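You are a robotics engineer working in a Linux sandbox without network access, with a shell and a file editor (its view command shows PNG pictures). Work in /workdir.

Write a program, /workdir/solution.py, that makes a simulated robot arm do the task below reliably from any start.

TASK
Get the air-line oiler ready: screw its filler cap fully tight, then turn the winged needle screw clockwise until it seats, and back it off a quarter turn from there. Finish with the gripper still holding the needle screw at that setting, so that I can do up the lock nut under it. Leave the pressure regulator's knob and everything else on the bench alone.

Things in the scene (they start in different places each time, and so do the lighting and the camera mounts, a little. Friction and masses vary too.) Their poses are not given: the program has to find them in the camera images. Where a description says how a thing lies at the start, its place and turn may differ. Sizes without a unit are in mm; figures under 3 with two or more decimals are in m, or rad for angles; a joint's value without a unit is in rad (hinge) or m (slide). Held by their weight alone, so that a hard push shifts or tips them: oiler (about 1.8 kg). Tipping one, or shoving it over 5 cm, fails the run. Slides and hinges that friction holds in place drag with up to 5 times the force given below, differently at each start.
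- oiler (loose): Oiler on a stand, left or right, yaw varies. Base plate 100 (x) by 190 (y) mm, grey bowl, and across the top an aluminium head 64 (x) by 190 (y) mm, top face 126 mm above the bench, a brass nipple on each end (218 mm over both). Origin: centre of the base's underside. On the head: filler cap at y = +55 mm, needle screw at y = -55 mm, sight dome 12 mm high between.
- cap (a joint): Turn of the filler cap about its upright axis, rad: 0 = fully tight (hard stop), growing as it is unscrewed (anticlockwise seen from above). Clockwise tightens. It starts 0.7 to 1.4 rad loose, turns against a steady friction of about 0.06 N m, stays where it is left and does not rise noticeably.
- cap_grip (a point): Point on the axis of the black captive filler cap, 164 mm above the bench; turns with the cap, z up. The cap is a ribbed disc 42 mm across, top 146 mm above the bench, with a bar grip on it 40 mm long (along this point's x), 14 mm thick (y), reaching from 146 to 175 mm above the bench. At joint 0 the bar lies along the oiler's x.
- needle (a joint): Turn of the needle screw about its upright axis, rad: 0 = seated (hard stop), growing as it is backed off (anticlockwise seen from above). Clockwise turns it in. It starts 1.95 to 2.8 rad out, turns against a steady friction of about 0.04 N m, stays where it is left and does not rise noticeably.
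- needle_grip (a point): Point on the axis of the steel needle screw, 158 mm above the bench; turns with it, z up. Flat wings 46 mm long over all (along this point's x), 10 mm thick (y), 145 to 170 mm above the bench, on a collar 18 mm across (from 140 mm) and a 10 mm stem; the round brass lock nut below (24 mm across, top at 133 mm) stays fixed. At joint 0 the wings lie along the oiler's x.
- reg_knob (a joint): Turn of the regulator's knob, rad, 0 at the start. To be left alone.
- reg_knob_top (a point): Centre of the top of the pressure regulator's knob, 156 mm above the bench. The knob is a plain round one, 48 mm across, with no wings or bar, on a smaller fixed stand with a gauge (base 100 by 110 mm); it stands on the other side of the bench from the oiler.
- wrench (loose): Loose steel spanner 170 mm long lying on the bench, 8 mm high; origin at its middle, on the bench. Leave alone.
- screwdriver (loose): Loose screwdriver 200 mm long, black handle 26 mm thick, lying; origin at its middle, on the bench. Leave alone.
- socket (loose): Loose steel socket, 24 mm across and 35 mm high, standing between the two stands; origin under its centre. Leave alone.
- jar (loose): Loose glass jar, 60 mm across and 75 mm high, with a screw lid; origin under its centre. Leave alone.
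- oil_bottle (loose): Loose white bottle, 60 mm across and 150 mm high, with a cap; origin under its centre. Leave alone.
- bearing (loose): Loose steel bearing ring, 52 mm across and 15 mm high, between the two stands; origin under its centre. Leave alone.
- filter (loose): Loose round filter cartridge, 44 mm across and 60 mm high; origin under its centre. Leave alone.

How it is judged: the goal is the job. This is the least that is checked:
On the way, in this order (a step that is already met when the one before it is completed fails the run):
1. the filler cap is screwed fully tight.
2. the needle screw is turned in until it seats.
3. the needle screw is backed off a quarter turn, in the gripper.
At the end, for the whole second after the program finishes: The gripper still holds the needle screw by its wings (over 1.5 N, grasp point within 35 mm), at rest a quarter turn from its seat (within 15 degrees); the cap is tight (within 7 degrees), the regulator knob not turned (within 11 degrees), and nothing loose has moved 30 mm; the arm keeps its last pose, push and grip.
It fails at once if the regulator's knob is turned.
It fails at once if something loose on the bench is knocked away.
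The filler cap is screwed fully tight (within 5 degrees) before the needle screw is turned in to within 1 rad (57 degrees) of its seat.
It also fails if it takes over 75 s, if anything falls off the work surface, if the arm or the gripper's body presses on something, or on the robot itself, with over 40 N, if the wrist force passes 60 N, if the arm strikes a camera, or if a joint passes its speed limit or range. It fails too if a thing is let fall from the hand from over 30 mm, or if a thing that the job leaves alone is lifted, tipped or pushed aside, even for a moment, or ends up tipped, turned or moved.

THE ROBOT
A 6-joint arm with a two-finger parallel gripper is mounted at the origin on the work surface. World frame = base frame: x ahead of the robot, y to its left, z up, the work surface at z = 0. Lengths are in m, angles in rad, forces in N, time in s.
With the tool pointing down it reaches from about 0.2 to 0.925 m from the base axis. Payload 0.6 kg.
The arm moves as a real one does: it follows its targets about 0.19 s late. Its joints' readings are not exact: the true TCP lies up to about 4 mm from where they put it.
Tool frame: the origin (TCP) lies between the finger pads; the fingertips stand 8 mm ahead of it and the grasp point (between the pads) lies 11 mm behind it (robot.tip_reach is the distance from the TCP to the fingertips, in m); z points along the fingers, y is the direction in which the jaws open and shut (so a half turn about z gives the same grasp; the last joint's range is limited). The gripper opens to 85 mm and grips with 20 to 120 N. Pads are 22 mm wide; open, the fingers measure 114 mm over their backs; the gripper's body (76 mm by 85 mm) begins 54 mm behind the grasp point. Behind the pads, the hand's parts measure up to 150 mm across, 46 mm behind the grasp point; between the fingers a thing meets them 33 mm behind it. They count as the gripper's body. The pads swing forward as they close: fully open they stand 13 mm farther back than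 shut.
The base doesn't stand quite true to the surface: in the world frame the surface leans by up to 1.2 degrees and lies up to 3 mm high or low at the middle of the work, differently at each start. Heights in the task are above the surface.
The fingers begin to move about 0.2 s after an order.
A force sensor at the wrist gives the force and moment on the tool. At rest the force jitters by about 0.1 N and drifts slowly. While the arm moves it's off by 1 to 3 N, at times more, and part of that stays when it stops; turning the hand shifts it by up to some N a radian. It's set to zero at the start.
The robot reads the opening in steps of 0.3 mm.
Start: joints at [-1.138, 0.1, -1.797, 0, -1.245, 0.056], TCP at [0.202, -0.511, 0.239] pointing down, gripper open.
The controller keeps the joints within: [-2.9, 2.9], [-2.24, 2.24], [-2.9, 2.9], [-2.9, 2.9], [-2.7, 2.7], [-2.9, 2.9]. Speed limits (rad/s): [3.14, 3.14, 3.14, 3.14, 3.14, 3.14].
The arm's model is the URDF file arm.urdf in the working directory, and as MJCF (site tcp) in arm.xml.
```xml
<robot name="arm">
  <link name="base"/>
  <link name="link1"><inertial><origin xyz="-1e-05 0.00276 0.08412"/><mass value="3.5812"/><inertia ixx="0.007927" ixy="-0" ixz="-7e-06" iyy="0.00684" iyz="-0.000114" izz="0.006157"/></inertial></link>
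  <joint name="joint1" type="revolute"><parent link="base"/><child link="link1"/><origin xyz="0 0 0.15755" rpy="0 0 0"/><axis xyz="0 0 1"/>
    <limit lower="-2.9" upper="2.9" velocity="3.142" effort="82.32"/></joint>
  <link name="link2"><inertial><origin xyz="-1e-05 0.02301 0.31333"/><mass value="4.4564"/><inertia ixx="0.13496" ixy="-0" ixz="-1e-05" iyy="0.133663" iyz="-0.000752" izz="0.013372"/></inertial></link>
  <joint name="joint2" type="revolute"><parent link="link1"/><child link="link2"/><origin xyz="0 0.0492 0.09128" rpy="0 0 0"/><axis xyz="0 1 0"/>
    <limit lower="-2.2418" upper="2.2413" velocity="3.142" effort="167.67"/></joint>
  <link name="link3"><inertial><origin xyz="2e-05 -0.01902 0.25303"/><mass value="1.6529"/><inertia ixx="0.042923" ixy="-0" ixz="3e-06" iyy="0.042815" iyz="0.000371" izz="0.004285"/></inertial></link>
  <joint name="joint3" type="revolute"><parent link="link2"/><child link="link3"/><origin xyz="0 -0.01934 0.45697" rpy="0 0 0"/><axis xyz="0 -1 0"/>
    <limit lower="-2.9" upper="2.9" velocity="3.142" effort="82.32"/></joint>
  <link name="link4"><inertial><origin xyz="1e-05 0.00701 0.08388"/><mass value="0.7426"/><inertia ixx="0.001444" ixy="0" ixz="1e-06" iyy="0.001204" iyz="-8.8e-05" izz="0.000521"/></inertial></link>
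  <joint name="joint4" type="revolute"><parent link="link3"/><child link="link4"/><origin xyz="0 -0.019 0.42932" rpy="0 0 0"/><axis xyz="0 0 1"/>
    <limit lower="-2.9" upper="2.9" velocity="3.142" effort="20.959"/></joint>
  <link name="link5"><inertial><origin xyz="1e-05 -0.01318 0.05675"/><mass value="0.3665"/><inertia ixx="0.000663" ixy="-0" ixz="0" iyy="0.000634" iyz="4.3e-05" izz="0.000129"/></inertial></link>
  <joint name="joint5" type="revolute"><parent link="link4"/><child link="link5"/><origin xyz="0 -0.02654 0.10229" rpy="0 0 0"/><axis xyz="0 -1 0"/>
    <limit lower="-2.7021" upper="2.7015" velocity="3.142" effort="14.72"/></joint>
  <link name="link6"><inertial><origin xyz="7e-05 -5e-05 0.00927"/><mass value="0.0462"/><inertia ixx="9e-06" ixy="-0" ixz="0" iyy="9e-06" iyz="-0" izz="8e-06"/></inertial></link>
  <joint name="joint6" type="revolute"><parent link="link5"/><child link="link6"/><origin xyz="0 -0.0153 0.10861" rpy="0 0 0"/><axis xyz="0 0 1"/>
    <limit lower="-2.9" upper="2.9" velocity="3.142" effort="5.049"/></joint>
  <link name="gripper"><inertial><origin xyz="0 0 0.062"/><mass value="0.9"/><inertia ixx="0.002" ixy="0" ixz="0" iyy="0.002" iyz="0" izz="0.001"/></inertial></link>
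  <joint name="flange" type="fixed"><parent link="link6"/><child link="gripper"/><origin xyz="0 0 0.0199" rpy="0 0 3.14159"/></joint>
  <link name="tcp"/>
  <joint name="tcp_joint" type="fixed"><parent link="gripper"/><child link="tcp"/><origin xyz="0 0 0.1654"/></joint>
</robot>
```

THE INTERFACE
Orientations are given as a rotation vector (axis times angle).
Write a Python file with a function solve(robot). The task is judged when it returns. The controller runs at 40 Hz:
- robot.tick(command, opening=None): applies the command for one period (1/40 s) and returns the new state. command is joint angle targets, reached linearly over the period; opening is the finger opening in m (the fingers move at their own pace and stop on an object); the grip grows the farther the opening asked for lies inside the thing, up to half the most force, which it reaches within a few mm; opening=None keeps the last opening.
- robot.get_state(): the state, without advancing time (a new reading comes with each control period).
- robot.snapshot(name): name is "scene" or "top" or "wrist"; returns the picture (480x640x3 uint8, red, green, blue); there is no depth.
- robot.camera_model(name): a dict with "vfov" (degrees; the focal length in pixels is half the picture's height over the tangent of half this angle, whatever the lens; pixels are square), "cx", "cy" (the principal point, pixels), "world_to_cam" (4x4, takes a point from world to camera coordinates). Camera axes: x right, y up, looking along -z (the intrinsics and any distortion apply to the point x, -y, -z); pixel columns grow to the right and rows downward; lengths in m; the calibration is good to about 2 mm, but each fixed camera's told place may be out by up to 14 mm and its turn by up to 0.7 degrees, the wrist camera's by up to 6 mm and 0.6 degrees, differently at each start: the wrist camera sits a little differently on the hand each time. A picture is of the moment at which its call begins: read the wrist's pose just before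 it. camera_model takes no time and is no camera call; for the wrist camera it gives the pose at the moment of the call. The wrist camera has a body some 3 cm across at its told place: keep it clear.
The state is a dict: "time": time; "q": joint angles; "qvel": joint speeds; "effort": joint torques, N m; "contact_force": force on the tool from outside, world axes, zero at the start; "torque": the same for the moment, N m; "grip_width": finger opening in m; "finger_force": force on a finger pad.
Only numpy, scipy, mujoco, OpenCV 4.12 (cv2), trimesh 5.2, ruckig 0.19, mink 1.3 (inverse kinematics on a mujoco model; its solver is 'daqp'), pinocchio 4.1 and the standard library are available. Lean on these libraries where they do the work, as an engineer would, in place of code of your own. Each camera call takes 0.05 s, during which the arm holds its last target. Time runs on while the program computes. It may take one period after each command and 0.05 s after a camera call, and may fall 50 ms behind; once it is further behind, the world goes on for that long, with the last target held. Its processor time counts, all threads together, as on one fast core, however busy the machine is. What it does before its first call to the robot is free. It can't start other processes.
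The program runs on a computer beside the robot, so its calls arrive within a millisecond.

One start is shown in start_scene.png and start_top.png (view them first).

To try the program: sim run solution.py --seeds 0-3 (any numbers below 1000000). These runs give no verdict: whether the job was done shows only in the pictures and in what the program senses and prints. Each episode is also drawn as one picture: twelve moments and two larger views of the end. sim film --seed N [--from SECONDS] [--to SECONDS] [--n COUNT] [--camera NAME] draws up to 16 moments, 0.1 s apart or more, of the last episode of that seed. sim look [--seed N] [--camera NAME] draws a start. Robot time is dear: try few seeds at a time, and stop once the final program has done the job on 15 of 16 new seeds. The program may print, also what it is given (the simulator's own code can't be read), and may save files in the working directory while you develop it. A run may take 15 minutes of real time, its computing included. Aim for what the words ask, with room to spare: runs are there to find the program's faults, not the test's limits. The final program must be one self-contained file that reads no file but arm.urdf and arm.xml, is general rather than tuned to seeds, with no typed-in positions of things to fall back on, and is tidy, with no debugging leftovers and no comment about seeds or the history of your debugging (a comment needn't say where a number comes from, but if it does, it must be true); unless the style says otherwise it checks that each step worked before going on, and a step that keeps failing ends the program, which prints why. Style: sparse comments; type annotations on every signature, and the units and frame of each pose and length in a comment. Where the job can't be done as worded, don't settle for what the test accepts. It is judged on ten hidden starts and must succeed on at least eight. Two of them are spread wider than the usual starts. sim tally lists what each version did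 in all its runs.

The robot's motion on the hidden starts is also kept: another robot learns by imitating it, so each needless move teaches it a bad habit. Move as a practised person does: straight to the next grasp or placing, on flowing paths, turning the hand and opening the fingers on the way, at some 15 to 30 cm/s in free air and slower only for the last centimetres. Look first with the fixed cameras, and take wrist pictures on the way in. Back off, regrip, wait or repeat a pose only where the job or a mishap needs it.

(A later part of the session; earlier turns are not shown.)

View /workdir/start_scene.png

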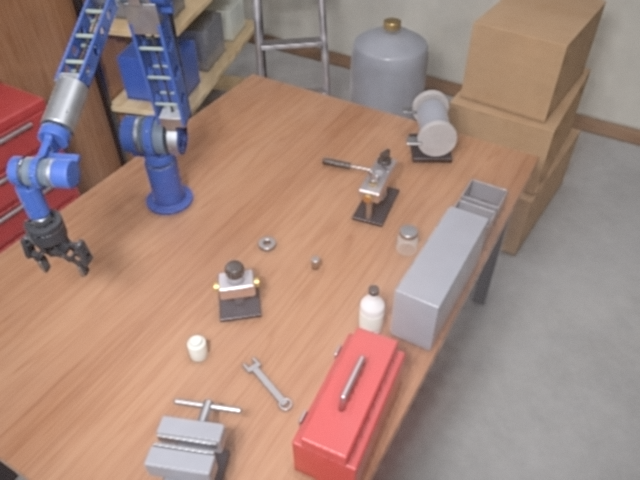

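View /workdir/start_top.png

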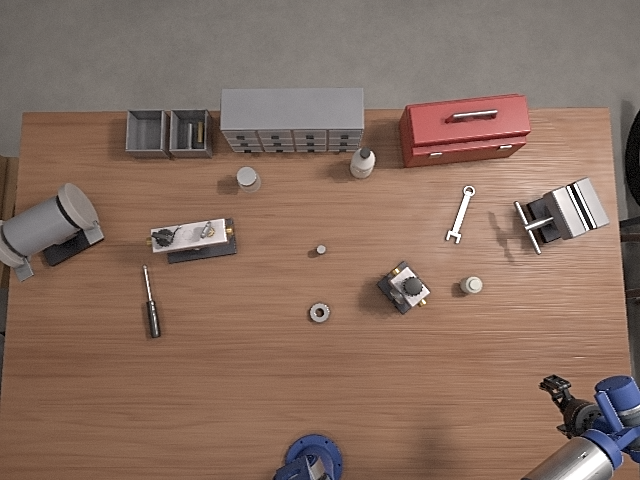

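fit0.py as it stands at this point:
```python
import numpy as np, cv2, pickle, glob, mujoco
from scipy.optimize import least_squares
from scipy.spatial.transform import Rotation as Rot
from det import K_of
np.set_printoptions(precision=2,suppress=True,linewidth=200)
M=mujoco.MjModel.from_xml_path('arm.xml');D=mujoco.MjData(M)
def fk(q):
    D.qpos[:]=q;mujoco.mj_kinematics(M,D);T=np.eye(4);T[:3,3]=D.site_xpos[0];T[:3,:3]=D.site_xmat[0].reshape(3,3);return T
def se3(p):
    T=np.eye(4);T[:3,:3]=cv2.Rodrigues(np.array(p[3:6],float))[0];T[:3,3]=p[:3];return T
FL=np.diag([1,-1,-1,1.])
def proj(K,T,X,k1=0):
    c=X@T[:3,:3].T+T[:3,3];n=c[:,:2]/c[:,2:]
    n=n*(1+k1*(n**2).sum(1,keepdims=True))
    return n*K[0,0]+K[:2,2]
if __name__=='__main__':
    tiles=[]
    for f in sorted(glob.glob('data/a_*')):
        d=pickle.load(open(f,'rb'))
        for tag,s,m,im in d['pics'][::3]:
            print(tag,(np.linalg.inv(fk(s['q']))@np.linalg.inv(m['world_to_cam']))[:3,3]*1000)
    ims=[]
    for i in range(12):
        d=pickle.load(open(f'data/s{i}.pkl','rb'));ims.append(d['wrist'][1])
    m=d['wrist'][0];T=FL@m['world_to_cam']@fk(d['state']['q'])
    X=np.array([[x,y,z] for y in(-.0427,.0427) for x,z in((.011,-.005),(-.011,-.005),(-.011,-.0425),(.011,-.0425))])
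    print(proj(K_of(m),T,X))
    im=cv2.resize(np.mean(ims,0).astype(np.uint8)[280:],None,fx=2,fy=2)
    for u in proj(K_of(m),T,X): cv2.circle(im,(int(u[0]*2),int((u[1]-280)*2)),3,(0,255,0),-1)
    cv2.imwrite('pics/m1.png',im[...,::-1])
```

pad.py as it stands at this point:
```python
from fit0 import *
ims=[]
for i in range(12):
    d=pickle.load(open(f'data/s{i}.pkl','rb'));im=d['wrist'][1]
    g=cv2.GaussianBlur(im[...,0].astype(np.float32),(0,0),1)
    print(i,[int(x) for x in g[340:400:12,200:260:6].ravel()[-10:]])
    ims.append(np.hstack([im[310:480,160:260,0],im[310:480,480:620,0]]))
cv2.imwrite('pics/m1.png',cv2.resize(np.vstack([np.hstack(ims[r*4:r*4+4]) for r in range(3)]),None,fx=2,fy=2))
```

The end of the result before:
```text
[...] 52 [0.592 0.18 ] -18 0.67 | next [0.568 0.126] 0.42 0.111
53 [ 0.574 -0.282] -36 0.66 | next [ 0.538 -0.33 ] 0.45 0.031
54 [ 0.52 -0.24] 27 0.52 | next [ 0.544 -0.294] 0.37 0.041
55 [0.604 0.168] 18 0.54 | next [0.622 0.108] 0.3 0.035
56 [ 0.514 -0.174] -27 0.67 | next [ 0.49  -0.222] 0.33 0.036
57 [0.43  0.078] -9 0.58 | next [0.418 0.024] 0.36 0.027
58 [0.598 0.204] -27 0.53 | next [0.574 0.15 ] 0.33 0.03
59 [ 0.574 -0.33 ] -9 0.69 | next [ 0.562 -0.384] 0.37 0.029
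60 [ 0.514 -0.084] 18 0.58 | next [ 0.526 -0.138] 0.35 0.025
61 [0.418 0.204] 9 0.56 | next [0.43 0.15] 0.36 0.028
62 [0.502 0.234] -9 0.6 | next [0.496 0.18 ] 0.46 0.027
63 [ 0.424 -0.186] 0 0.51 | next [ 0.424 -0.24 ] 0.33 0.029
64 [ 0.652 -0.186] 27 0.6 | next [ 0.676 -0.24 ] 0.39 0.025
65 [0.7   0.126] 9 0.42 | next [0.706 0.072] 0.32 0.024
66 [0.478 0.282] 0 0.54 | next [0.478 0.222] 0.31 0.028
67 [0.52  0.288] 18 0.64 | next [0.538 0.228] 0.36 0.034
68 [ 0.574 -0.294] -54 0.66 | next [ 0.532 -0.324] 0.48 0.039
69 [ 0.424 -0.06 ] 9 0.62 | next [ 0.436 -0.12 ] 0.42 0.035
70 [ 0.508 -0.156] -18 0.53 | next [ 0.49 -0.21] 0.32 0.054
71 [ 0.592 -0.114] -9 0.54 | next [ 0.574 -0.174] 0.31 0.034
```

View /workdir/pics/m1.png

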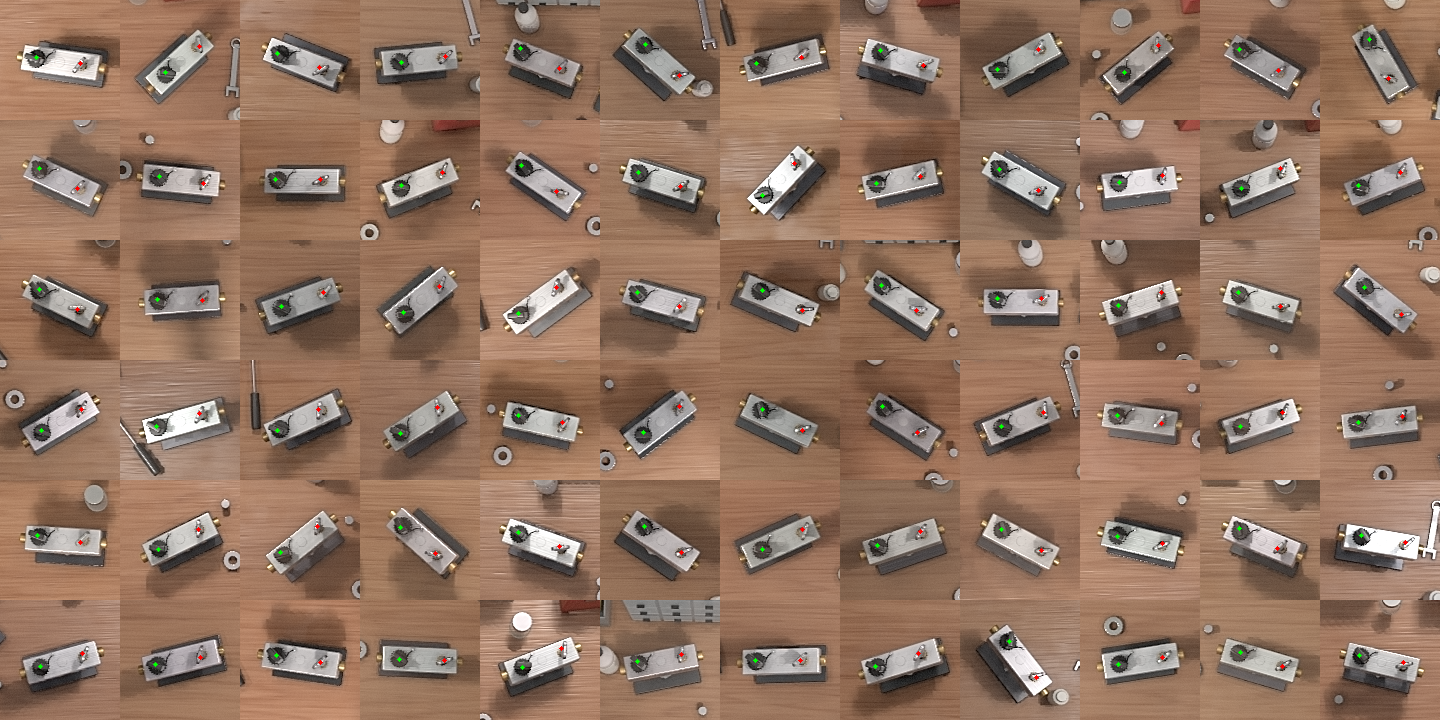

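```bash
cd /workdir; sed -i '/self.found = found/d' p1.py; cat > p2.py <<'E'


@dataclass(frozen=True)
class Edges:
    """Points on straight edges (m), the edges' directions, and which way lies the darker side."""
    points: np.ndarray
    along: np.ndarray
    darker: np.ndarray
    edge: np.ndarray  # index of the edge that each point is on

    @staticmethod
    def of(lines: list[tuple[Any, Any, Any, int]]) -> Edges:
        """From (start, end, darker side, number of points) of each edge."""
        rows = [(p, np.subtract(b, a) / np.linalg.norm(np.subtract(b, a)), dark, i)
                for i, (a, b, dark, n) in enumerate(lines) for p in np.linspace(a, b, n)]
        return Edges(*map(np.array, zip(*rows)))

    def in_picture(self, camera: np.ndarray) -> tuple[np.ndarray, np.ndarray]:
        """The points' pixels, and unit normals towards the darker side."""
        pixels = project(camera, self.points)
        normals = (project(camera, self.points + 1e-3 * self.along) - pixels)[:, ::-1] * [1, -1]
        side = np.sign(((project(camera, self.points + 1e-3 * self.darker) - pixels) * normals).sum(1))
        return pixels, normals * (side / np.linalg.norm(normals, axis=1))[:, None]


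def head_edges() -> Edges:
    """Outline of the head's top face (m, oiler frame)."""
    (x, y), z = HEAD_HALF, HEAD_TOP
    return Edges.of([((s * x, -0.088, z), (s * x, 0.088, z), (s, 0, 0), 28) for s in (-1, 1)]
                    + [((-0.025, s * y, z), (0.025, s * y, z), (0, s, 0), 16) for s in (-1, 1)])


def pad_edges(opening: float) -> Edges:
    """Outline of the fully open pads as the wrist camera sees it (m, tool frame); opening: m."""
    x, z, lines = PAD_HALF_WIDTH, PAD_TIP, []
    for s in (-1, 1):
        y = s * opening / 2
        lines += [((-0.007, y, z), (0.007, y, z), (0, s, 0), 12),
                  ((-x, y, z - 0.005), (-x, y, z - 0.020), (0, s, 0), 12),
                  ((PAD_CORNER, y + s * 0.001, z), (PAD_CORNER, y + s * 0.006, z), (-1, 0, 0), 8)]
    return Edges.of(lines)


def steepest_drop(image: np.ndarray, pixels: np.ndarray, normals: np.ndarray,
                  reach: float) -> np.ndarray:
    """How far along each normal (pixels) the picture darkens most; NaN where it doesn't."""
    steps = np.arange(-reach - 1, reach + 1.1, 0.5)
    values = sample(image, pixels[:, None] + steps[:, None] * normals[:, None])
    drop = np.nan_to_num(values[:, :-2] - values[:, 2:])
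    k = drop.argmax(1).clip(1, drop.shape[1] - 2)
    a, b, c = (drop[np.arange(len(k)), k + i] for i in (-1, 0, 1))
    offsets = steps[k + 1] + 0.25 * (a - c) / np.minimum(a - 2 * b + c, -1e-6)
    return np.where((b > 4) & (b >= a) & (b >= c) & np.isfinite(values).all(1), offsets, np.nan)


@dataclass(frozen=True)
class View:
    picture: np.ndarray
    camera: np.ndarray  # 3x4, from the tool frame (m) to pixels, as told
    tool: np.ndarray  # 4x4 pose of the tool, world frame, m
    opening: float  # m


class Tracker:
    """Iterated Kalman filter on picture edges for the wrist camera's mount and the oiler's pose.

    The state is the mount's error (m and rotation vector, tool frame), then the oiler's head
    (x, y, height error in m, and lean about x, lean about y, yaw in rad, world frame).
    """

    def __init__(self) -> None:
        self.state = np.zeros(12)
        self.cov = np.diag(np.square([0.004] * 3 + [0.006] * 3 + [0.02, 0.02, 0.005, 0.01, 0.01, 0.1]))
        self.head = head_edges()
        self.search = HeadSearch(0.003, np.radians(np.arange(-12, 13, 3)))
        self.views: list[View] = []

    def place(self, x: float, y: float, yaw: float) -> None:  # m, m, rad; world frame
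        self.state[[6, 7, 11]] = x, y, yaw

    def oiler(self, state: np.ndarray | None = None) -> np.ndarray:
        """4x4 pose of the oiler (m, world frame)."""
        s = self.state if state is None else state
        return (rigid(s[6:9] + [0, 0, HEAD_TOP], [s[9], s[10], 0])
                @ rigid([0, 0, -HEAD_TOP], [0, 0, s[11]]))

    def tool_camera(self, view: View, state: np.ndarray) -> np.ndarray:
        """3x4 matrix from the tool frame (m) to pixels."""
        lens = -np.linalg.solve(view.camera[:, :3], view.camera[:, 3])
        return view.camera @ rigid(lens, -state[3:6]) @ rigid(-lens - state[:3], np.zeros(3))

    def oiler_camera(self, view: View, state: np.ndarray) -> np.ndarray:
        """3x4 matrix from the oiler frame (m) to pixels."""
        return self.tool_camera(view, state) @ np.linalg.inv(view.tool) @ self.oiler(state)

    def visible(self, view: View, pixels: np.ndarray) -> np.ndarray:
        """Which pixels are in the picture and clear of the fingers."""
        y = view.opening / 2
        camera = self.tool_camera(view, self.state)
        tip = 0.008 if view.opening < 0.075 else 0.0
        corners = project(camera, np.array([[PAD_HALF_WIDTH, s * y, tip] for s in (-1, 1)]))
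        col, row = pixels[..., 0], pixels[..., 1]
        between = (col > corners[:, 0].min() + 15) & (col < corners[:, 0].max() - 15)
        return ((col > 4) & (col < 635) & (row > 4) & (row < 455)
                & (between | (row < corners[:, 1].min() - 5)))

    def _fit(self, image: np.ndarray, edges: Edges, camera: Callable[[np.ndarray], np.ndarray],
             start: np.ndarray, usable: np.ndarray, shift: Any = 0.0) -> bool:
        """Take in one picture's edges, if enough of them agree; shift: pixels, first search only."""
        information, state = np.linalg.inv(self.cov), start.copy()
        for reach in (9.0, 6.0, 3.0, 3.0):
            pixels, normals = edges.in_picture(camera(state))
            errors = steepest_drop(image, pixels + shift, normals, reach) + (shift * normals).sum(1)
            found = usable & np.isfinite(errors)
            errors, shift = np.where(found, errors, 0.0), 0.0
            jacobian = np.array([((project(camera(state + d), edges.points) - pixels) * normals).sum(1)
                                 for d in 1e-5 * np.eye(12)]).T / 1e-5
            weights = found / PIXEL_NOISE ** 2
            for _ in range(5):
                weighted = jacobian.T * weights
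                total = information + weighted @ jacobian
                step = np.linalg.solve(total, weighted @ errors + information @ (self.state - state))
                left = errors - jacobian @ step
                weights = found / (1 + (left / (reach / 4)) ** 2) / PIXEL_NOISE ** 2
            state += step
        agree = found & (abs(left) < 1.5)
        edges_seen = (np.bincount(edges.edge, agree) >= 5).sum()
        self.dbg = (agree.sum(), usable.sum(), edges_seen, np.median(abs(left[found])) if found.any() else 0)
        if agree.sum() < 0.6 * usable.sum() or edges_seen < 3:
            return False
        self.state, self.cov = state, np.linalg.inv(total)
        return True

    def see_pads(self, view: View) -> bool:
        """Correct the camera's mount from where the fully open pads appear."""
        image = cv2.GaussianBlur(view.picture[..., 0].astype(np.float32), (0, 0), 1.0)
        edges = pad_edges(view.opening)
        pixels, normals = edges.in_picture(self.tool_camera(view, self.state))
        grid = np.mgrid[-40:41:2, -40:41:2].reshape(2, -1).T
        tried = pixels + grid[:, None]
        drop = np.nan_to_num(sample(image, tried - 2 * normals) - sample(image, tried + 2 * normals))
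        shift = np.zeros_like(pixels)
        for pad in (edges.points[:, 1] < 0, edges.points[:, 1] > 0):
            shift[pad] = grid[drop[:, pad].sum(1).argmax()]
        return self._fit(image, edges, lambda s: self.tool_camera(view, s), self.state,
                         np.ones(len(pixels), bool), shift)

    def share_in_view(self, view: View) -> float:
        """The share of the head's outline that the wrist camera should see."""
        return float(self.visible(view, project(self.oiler_camera(view, self.state),
                                                self.head.points)).mean())

    def see_head(self, view: View) -> bool:
        """Refine the state from the head's outline, searching for it first if need be."""
        self.cov[6:9, 6:9] += np.eye(3) * 0.0003 ** 2
        image = whiteness(view.picture, 1.0)

        def fit(start: np.ndarray) -> bool:
            usable = self.visible(view, project(self.oiler_camera(view, start), self.head.points))
            return self._fit(image, self.head, lambda s: self.oiler_camera(view, s), start, usable)

        if not (self.views and fit(self.state)):
            (x, y, yaw), _ = self.search.best(view.picture, self.oiler_camera(view, self.state),
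                                              (-0.039, 0.039), (-0.039, 0.039))
            start = self.state.copy()
            start[6:8] += self.oiler()[:2, :2] @ [x, y]
            start[11] += yaw
            if not fit(start):
                return False
        self.views.append(view)
        return True

    def allow_for_shift(self) -> None:
        """The oiler has been handled, so it may have slid a little."""
        self.cov[[6, 7, 11], [6, 7, 11]] += np.square([0.001, 0.001, 0.01])

    def turn_scores(self, view: View, screw: Screw, turns: np.ndarray) -> np.ndarray:
        """For each turn (rad), how strongly lines run along both sides of the screw's grip."""
        half = screw.thickness / 2
        along = np.linspace(-screw.straight, screw.straight, 19)[:, None]
        across = np.arange(-half - 0.002, half + 0.0021, 0.0005)
        cos, sin = np.cos(turns)[:, None, None], np.sin(turns)[:, None, None]
        x, y = cos * along - sin * across, screw.y + sin * along + cos * across
        points = np.stack([x, y, np.full_like(x, screw.top - 0.001)], -1)
        pixels = project(self.oiler_camera(view, self.state), points)
        if not self.visible(view, pixels).all():
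            return np.zeros(len(turns))
        values = np.sqrt(sample(whiteness(view.picture, 0.7), pixels))
        slope = values[..., 2:] - values[..., :-2]
        lines = abs(slope.mean(1))
        return np.sqrt(lines).mean(1) ** 2
E
cat > t2.py <<'E'
import sys
exec(open('p1.py').read()+open('p2.py').read()+'\nPIXEL_NOISE=2.5\n')
import pickle,time,glob
from fit0 import fk
np.set_printoptions(precision=2,suppress=True,linewidth=200)
def mk(s,m,im):
    T=fk(s['q']);return View(im,camera_matrix(m)@T,T,s['grip_width'])
U=np.array([1e3]*3+[57.3]*3+[1e3]*3+[57.3]*3)
if __name__=='__main__':
  A=[]
  for i in range(12):
    d=pickle.load(open(f'data/s{i}.pkl','rb'));tr=Tracker();t=time.process_time();ok=tr.see_pads(mk(d['state'],*d['wrist']));A.append(tr.state[:6]*U[:6]);print(i,ok,A[-1],tr.dbg,round(time.process_time()-t,3))
  print(np.mean(A,0),np.std(A,0))
  plots=[]
  for f in sorted(glob.glob('data/a_*')):
    d=pickle.load(open(f,'rb'));tr=Tracker();tr.place(*d['det']);V=[mk(*p[1:]) for p in d['pics']]
    tr.see_pads(V[0]);print(f,tr.state*U)
    for v in V[1:]:
        sh=tr.share_in_view(v)
        if sh<.5:continue
        t=time.process_time();ok=tr.see_head(v);t=time.process_time()-t
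        o=[]
        for sc in(CAP,NEEDLE):
            tu=np.arange(sc.loose[0]-.15,sc.loose[1]+.15,.02);s=tr.turn_scores(v,sc,tu);o+=[tu[s.argmax()],s.max()/(np.median(s)+1e-9)]
        print(' ',round(sh,2),ok,tr.state*U,np.array(tr.dbg),round(t,3),np.array(o))
E
python t2.py
```

```text
0 True [ 5.49 -1.6   1.32 -0.04  0.11  0.13] (np.int64(44), np.int64(64), np.int64(4), np.float64(0.3429478892366352)) 0.022
1 True [ 4.52  3.82  0.65 -0.1   0.1   0.02] (np.int64(48), np.int64(64), np.int64(4), np.float64(0.8335120743682478)) 0.018
2 True [ 6.43 -0.68 -0.44 -0.    0.12  0.01] (np.int64(56), np.int64(64), np.int64(5), np.float64(0.986120435827028)) 0.019
3 True [ 1.98  0.05  2.04 -0.03  0.07  0.09] (np.int64(52), np.int64(64), np.int64(5), np.float64(0.682952747294612)) 0.018
4 True [ 1.36 -0.03 -4.71 -0.05 -0.    0.08] (np.int64(44), np.int64(64), np.int64(4), np.float64(0.7140196381206404)) 0.025
5 True [-1.54 -1.28 -2.79  0.04 -0.03 -0.02] (np.int64(53), np.int64(64), np.int64(5), np.float64(0.7934598606371386)) 0.019
6 True [ 2.46 -1.65  3.65 -0.    0.1   0.12] (np.int64(52), np.int64(64), np.int64(5), np.float64(0.7384094844760167)) 0.024
7 True [ 2.29  1.63  1.22 -0.06  0.07  0.06] (np.int64(45), np.int64(64), np.int64(4), np.float64(0.6949860711846505)) 0.023
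8 True [ 3.53  1.88  1.15 -0.02  0.09 -0.04] (np.int64(44), np.int64(64), np.int64(4), np.float64(0.5435751471789423)) 0.027
9 True [ 2.35 -2.17  1.19  0.04  0.08  0.04] (np.int64(52), np.int64(64), np.int64(5), np.float64(0.6593859659344656)) 0.024
10 True [ 5.55  3.5  -2.63 -0.11  0.08  0.02] (np.int64(53), np.int64(64), np.int64(5), np.float64(0.8773618689299083)) 0.023
11 True [ 6.63 -1.57 -1.27  0.01  0.12  0.02] (np.int64(60), np.int64(64), np.int64(5), np.float64(0.8937809615666175)) 0.017
[ 3.42  0.16 -0.05 -0.03  0.08  0.05] [2.3  1.98 2.28 0.05 0.04 0.05]
data/a_428_224.pkl [  6.41  -0.68  -0.42  -0.     0.12   0.02 428.   224.     0.     0.     0.   -18.  ]
  0.65 True [  6.4   -0.68  -0.44  -0.     0.13   0.02 411.82 223.36  -0.04   0.02  -0.01 -19.12] [55.   62.    3.    0.22] 0.049 [0.55 0.   2.38 2.55]
  1.0 True [  6.81   0.26  -0.26   0.21  -0.05   0.3  412.8  224.1    2.13   0.09  -0.26 -19.43] [87.   88.    4.    0.37] 0.013 [0.97 1.27 2.4  2.84]
  1.0 True [  6.8    0.23  -0.29   0.17  -0.04   0.32 412.89 223.8    1.97   0.21  -0.37 -19.58] [77.   88.    4.    0.43] 0.012 [1.15 2.03 2.34 1.81]
  1.0 True [  6.74   0.19  -0.34   0.16  -0.01   0.31 412.95 223.72   1.97   0.19  -0.42 -19.63] [70.  88.   4.   0.5] 0.012 [1.15 1.6  2.3  1.42]
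  1.0 True [  6.73   0.14  -0.34   0.14  -0.01   0.32 413.05 223.61   1.73   0.15  -0.46 -19.68] [68.   88.    4.    0.53] 0.011 [1.15 1.69 2.32 1.33]
  0.73 True [  6.58   0.06  -0.43   0.11   0.06   0.32 413.32 223.68   1.39   0.08  -0.5  -19.7 ] [46.  64.   3.   0.5] 0.013 [1.13 2.33 1.8  0.  ]
  0.53 True [  6.56   0.06  -0.45   0.11   0.07   0.31 413.42 223.73   1.31   0.07  -0.52 -19.71] [44.   47.    3.    0.26] 0.019 [0.55 0.   1.8  0.  ]
  0.74 True [  6.91   0.41  -0.07   0.24  -0.14   0.36 412.37 223.11   1.09  -0.2   -0.28 -19.75] [49.   65.    3.    0.84] 0.015 [0.55 0.   1.8  0.  ]
  0.56 True [  6.86   0.44   0.03   0.24  -0.16   0.38 412.21 223.     1.05  -0.18  -0.32 -19.77] [47.   49.    3.    0.35] 0.013 [0.55 0.   1.8  0.  ]
  1.0 True [  6.52   0.5   -0.08   0.29  -0.04   0.36 412.18 223.24   1.05  -0.03  -0.41 -19.74] [82.   88.    4.    0.56] 0.014 [1.31 1.22 2.42 2.6 ]
data/a_476_256.pkl [  5.46  -1.59   1.33  -0.04   0.11   0.13 476.   256.     0.     0.     0.   -12.  ]
  0.56 True [  5.44  -1.63   1.36  -0.07   0.12   0.15 458.74 254.93   2.98  -0.01   0.04  -7.29] [52.   53.    3.    0.32] 0.045 [0.55 0.   2.64 2.46]
  1.0 True [  5.51  -0.78   1.22   0.1    0.17   0.42 460.17 255.01   4.93   0.06   0.04  -7.66] [85.   88.    4.    0.23] 0.015 [1.33 1.35 2.66 4.72]
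  1.0 True [  5.49  -0.85   1.21   0.04   0.2    0.47 460.53 254.56   4.97   0.34   0.    -7.79] [83.   88.    4.    0.37] 0.015 [1.35 1.22 2.64 2.53]
  1.0 True [  5.51  -0.94   1.23  -0.01   0.21   0.48 460.64 254.2    4.97   0.51  -0.05  -7.86] [78.   88.    4.    0.33] 0.015 [1.35 1.48 2.64 1.58]
  1.0 True [  5.52  -1.04   1.27  -0.07   0.21   0.49 460.87 253.82   4.95   0.53  -0.1   -7.91] [77.   88.    4.    0.37] 0.017 [1.35 1.57 2.72 1.53]
  0.69 True [  5.44  -1.36   1.34  -0.21   0.24   0.49 461.4  253.37   4.7    0.49  -0.14  -7.95] [49.  61.   3.   0.5] 0.017 [1.37 2.11 1.8  0.  ]
  0.5 True [  5.5   -1.44   1.4   -0.24   0.21   0.49 461.51 253.02   4.75   0.49  -0.14  -7.97] [36.   44.    3.    0.29] 0.014 [0.55 0.   1.8  0.  ]
  0.69 True [  5.54  -1.44   1.51  -0.25   0.17   0.5  461.48 252.81   4.87   0.44  -0.09  -7.95] [55.   61.    4.    0.36] 0.014 [0.55 0.   1.8  0.  ]
  0.55 True [  5.53  -1.34   1.61  -0.22   0.13   0.52 461.16 252.76   4.84   0.5   -0.13  -7.99] [38.   48.    3.    0.62] 0.014 [0.55 0.   1.8  0.  ]
  1.0 True [  5.46  -1.38   1.61  -0.23   0.15   0.53 461.25 252.75   4.98   0.54  -0.2   -7.99] [76.   88.    4.    0.35] 0.014 [1.35 2.11 2.64 5.03]
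data/a_504_-291.pkl [   2.01    0.07    2.03   -0.02    0.07    0.08  504.   -292.      0.      0.      0.      6.  ]
  0.81 True [   1.98   -0.      1.97   -0.05    0.1     0.08  502.75 -275.51   -6.22    0.08    0.01    7.31] [63.   67.    4.    0.25] 0.044 [0.55 0.   2.26 2.73]
  1.0 True [   1.98   -0.29    2.06   -0.14    0.08    0.03  502.69 -275.91   -6.38    0.07   -0.03    7.38] [85.   88.    4.    0.41] 0.014 [0.77 3.12 2.26 3.51]
  1.0 True [   1.94   -0.43    2.08   -0.2     0.09    0.03  502.75 -276.19   -6.48    0.05   -0.08    7.39] [81.   88.    4.    0.43] 0.014 [0.79 2.8  2.26 2.31]
  1.0 True [   1.91   -0.48    2.06   -0.23    0.11    0.03  502.78 -276.36   -6.56    0.02   -0.13    7.4 ] [81.   88.    4.    0.43] 0.017 [0.77 2.71 2.26 2.02]
  1.0 True [   1.95   -0.47    2.08   -0.24    0.1     0.05  502.75 -276.62   -6.69   -0.04   -0.19    7.39] [80.   88.    4.    0.46] 0.015 [0.77 2.74 2.26 2.06]
  0.94 True [   2.13   -0.41    2.18   -0.23    0.03    0.08  502.58 -277.07   -6.89   -0.11   -0.26    7.37] [70.   83.    4.    0.51] 0.015 [0.77 2.62 1.8  0.  ]
  0.69 True [   2.18   -0.4     2.21   -0.24    0.01    0.09  502.58 -277.29   -7.11   -0.17   -0.29    7.37] [57.   61.    3.    0.44] 0.015 [0.77 2.83 1.8  0.  ]
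  0.9 True [   2.27   -0.23    2.13   -0.18    0.      0.13  502.33 -277.12   -6.51   -0.04   -0.41    7.32] [66.   79.    4.    0.27] 0.018 [0.77 1.87 1.8  0.  ]
  0.5 True [   2.25   -0.28    2.01   -0.19    0.04    0.1   502.45 -276.92   -6.44   -0.09   -0.37    7.36] [40.   44.    3.    0.48] 0.015 [0.55 0.   1.8  0.  ]
  1.0 True [   2.26   -0.43    2.02   -0.27    0.05    0.13  502.74 -276.83   -6.31   -0.11   -0.39    7.32] [76.   88.    4.    0.38] 0.014 [0.55 0.   2.28 2.38]
data/a_592_-251.pkl [   4.5     3.81    0.65   -0.1     0.1     0.02  592.   -252.      0.      0.      0.     42.  ]
  0.5 True [   4.46    3.76    0.58   -0.12    0.13    0.01  602.74 -263.39   -2.45   -0.      0.03   41.47] [41.   43.    3.    0.11] 0.049 [0.55 0.   1.8  0.  ]
  0.95 True [   4.48    3.42    0.77   -0.24    0.08   -0.04  602.57 -263.74   -1.45   -0.21   -0.07   41.58] [70.   84.    4.    0.28] 0.016 [0.71 2.29 1.8  0.  ]
  0.84 True [   4.51    3.31    0.88   -0.26    0.04   -0.07  602.42 -263.89   -1.43   -0.3    -0.15   41.66] [68.   74.    3.    0.28] 0.016 [0.73 2.52 1.8  0.  ]
  0.99 True [   4.45    3.27    0.86   -0.27    0.06   -0.08  602.41 -263.86   -1.39   -0.36   -0.25   41.72] [77.   87.    4.    0.35] 0.016 [0.71 2.81 2.58 1.75]
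  0.94 True [   4.48    3.34    0.89   -0.25    0.05   -0.07  602.22 -264.03   -1.5    -0.38   -0.31   41.74] [69.   83.    3.    0.26] 0.016 [0.71 2.5  2.56 1.83]
  0.65 True [   4.69    3.69    0.98   -0.15   -0.04   -0.    601.76 -264.62   -1.59   -0.39   -0.34   41.68] [57.   57.    3.    0.25] 0.016 [0.71 1.65 1.8  0.  ]
  0.56 True [   4.73    3.74    1.     -0.14   -0.05    0.01  601.69 -264.78   -1.74   -0.4    -0.39   41.68] [49.   49.    3.    0.25] 0.017 [0.73 1.61 1.8  0.  ]
  0.8 True [   4.85    4.14    0.98   -0.04   -0.08    0.13  601.26 -265.15   -1.54   -0.36   -0.38   41.59] [51.   70.    3.    0.85] 0.017 [0.55 0.   1.8  0.  ]
  0.6 True [   4.85    4.41    1.2     0.02   -0.14    0.22  601.04 -265.63   -1.62   -0.27   -0.32   41.49] [51.   53.    3.    0.47] 0.018 [0.55 0.   2.58 2.5 ]
  1.0 True [   4.72    4.15    1.15   -0.1    -0.07    0.25  601.16 -265.22   -1.68   -0.22   -0.4    41.47] [64.   88.    3.    0.71] 0.018 [0.55 1.2  2.6  3.99]
```

```bash
cd /workdir; cat > t3.py <<'E'
from t2 import *
import t2
from scipy.optimize import least_squares
sets=[]
def obs(img,e,cam,us):
    px,n=e.in_picture(cam);o=steepest_drop(img,px,n,5);ok=us&np.isfinite(o);return ok,px+np.nan_to_num(o)[:,None]*n,n
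for f in sorted(glob.glob('data/a_*')):
    d=pickle.load(open(f,'rb'));tr=Tracker();tr.place(*d['det']);V=[mk(*p[1:]) for p in d['pics']]
    tr.see_pads(V[0]);pe=pad_edges(V[0].opening)
    po=obs(cv2.GaussianBlur(V[0].picture[...,0].astype(np.float32),(0,0),1),pe,tr.tool_camera(V[0],tr.state),True)
    H=[]
    for v in V[1:]:
        if tr.share_in_view(v)>.5 and tr.see_head(v):
            c=tr.oiler_camera(v,tr.state);H.append((v,obs(whiteness(v.picture,1.),tr.head,c,tr.visible(v,project(c,tr.head.points)))))
    sets.append((tr,V[0],po,H))
g0=np.array([.0295,.0927,.011,-.007,.010,0.0853])
sig=np.array([.004]*3+[.006]*3+[1,1,1,.01,.01,1])
def res(p,parts=False):
    g=p[:6];t2.HEAD_HALF=g[:2];t2.PAD_HALF_WIDTH,t2.PAD_TIP,t2.PAD_CORNER=g[2:5];he=head_edges();pe=pad_edges(g[5]);R=[];P=[]
    for i,(tr,v0,po,H) in enumerate(sets):
        s=p[6+12*i:18+12*i];r=((project(tr.tool_camera(v0,s),pe.points)-po[1])*po[2]).sum(1);R.append(r[po[0]])
        if parts:print('set',s*U,'\n pad',np.array([np.median(r[po[0]&(pe.edge==k)]) for k in range(6)]))
        for v,o in H:
            r=((project(tr.oiler_camera(v,s),he.points)-o[1])*o[2]).sum(1);R.append(r[o[0]])
            if parts:
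                c=tr.oiler_camera(v,s);print('   cam',-np.linalg.solve(c[:,:3],c[:,3]),np.array([np.median(r[o[0]&(he.edge==k)]) if (o[0]&(he.edge==k)).sum()>3 else np.nan for k in range(4)]))
        P.append(s/sig)
    r=np.concatenate(R)
    return np.r_[np.sign(r)*np.sqrt(np.log1p(r**2))/1.5,np.concatenate(P),(g[3]+.007)/.0005]
o=least_squares(res,np.r_[g0,np.concatenate([s[0].state for s in sets])],x_scale=1e-3)
print(o.x[:6]*1e3,np.sqrt(np.diag(np.linalg.inv(o.jac.T@o.jac)))[:6]*1e3);res(o.x,True)
E
python t3.py
```

```text
[29.19 92.57 12.36 -6.91  7.48 86.85] [0.04 0.08 0.88 0.49 0.7  0.77]
set [  5.43  -0.07  -2.83   0.13   0.07   0.39 412.13 223.42   4.52   0.38  -0.31 -20.02] 
 pad [ 0.59 -0.03 -0.2   0.24  2.02 -3.09]
   cam [ 0.09 -0.09  0.42] [-0.49  0.16 -0.59   nan]
   cam [0.06 0.04 0.43] [-0.24 -0.08  0.03 -1.72]
   cam [0.05 0.12 0.43] [ 0.05 -0.    0.04  0.1 ]
   cam [0.04 0.15 0.43] [-0.02  0.5  -0.56  0.18]
   cam [0.04 0.15 0.41] [0.27 0.56 0.06 0.07]
   cam [0.04 0.15 0.35] [ 0.27  0.79   nan -0.76]
   cam [0.04 0.15 0.35] [ 0.37 -0.77   nan -0.78]
   cam [0.1  0.05 0.35] [-0.36 -0.45 -2.17  2.31]
   cam [ 0.09 -0.09  0.35] [ 0.43 -0.71 -0.58   nan]
   cam [ 0.09 -0.04  0.43] [-0.76  0.64 -0.18 -0.48]
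set [  4.52  -2.02  -0.84  -0.49   0.23   0.71 460.9  252.75   8.25   0.81   0.43  -8.22] 
 pad [ 0.45 -0.34  1.28 -0.18  0.69 -1.08]
   cam [ 0.04 -0.1   0.41] [-0.31  0.01  0.58   nan]
   cam [0.05 0.03 0.42] [-0.42 -0.32  0.29 -0.02]
   cam [0.05 0.11 0.43] [-0.35 -0.11  0.42 -0.19]
   cam [0.05 0.14 0.43] [-0.21  0.19  0.26 -0.31]
   cam [0.05 0.14 0.4 ] [-0.    0.03 -0.66  0.21]
   cam [0.05 0.14 0.35] [ 0.38 -0.16   nan  0.58]
   cam [0.1  0.04 0.35] [-0.07 -0.86 -0.54  0.57]
   cam [ 0.08 -0.1   0.35] [0.33 0.16 0.12  nan]
   cam [ 0.08 -0.04  0.43] [-0.37  0.13 -0.13 -0.24]
set [   1.43   -0.82   -0.33   -0.39    0.05    0.28  502.44 -277.27   -2.68    0.2    -0.04    7.14] 
 pad [ 0.11 -0.67  1.26 -0.44 -0.3  -0.04]
   cam [-0.01  0.03  0.42] [-0.06 -0.39  0.75 -0.21]
   cam [0.01 0.08 0.43] [ 0.14 -0.    0.43 -0.51]
   cam [0.03 0.11 0.44] [ 0.22 -0.08  0.22 -0.13]
   cam [0.03 0.12 0.44] [ 0.21 -0.18 -0.   -0.02]
   cam [0.03 0.12 0.41] [ 0.24  0.02 -0.24  0.24]
   cam [0.03 0.12 0.36] [ 0.07  0.5  -0.29  0.94]
   cam [0.03 0.12 0.36] [-0.04  0.59   nan  1.  ]
   cam [0.08 0.02 0.36] [-0.62  0.46 -0.47  0.85]
   cam [ 0.07 -0.06  0.44] [-0.26 -0.72  1.62 -1.17]
set [   4.24    4.25   -1.72   -0.09   -0.03    0.36  601.08 -264.58    3.57    0.01   -0.55   41.48] 
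 pad [ 0.24 -0.47  0.33 -0.19  0.19 -0.06]
   cam [0.01 0.13 0.43] [ 0.27  0.13 -0.02  0.42]
   cam [0.03 0.15 0.43] [ 0.17 -0.05 -0.91 -0.47]
   cam [0.04 0.15 0.43] [ 0.19 -0.19 -0.36 -0.26]
   cam [0.04 0.15 0.41] [ 0.19 -0.02 -0.23 -0.34]
   cam [0.04 0.15 0.35] [-0.01  0.35   nan -0.17]
   cam [0.04 0.15 0.35] [-0.13  0.45   nan -0.24]
   cam [0.09 0.05 0.35] [-0.63  0.34 -1.91  2.53]
   cam [ 0.07 -0.09  0.35] [-0.33  0.69 -2.13   nan]
   cam [ 0.07 -0.04  0.43] [ 0.53 -0.35  0.7  -0.38]
```

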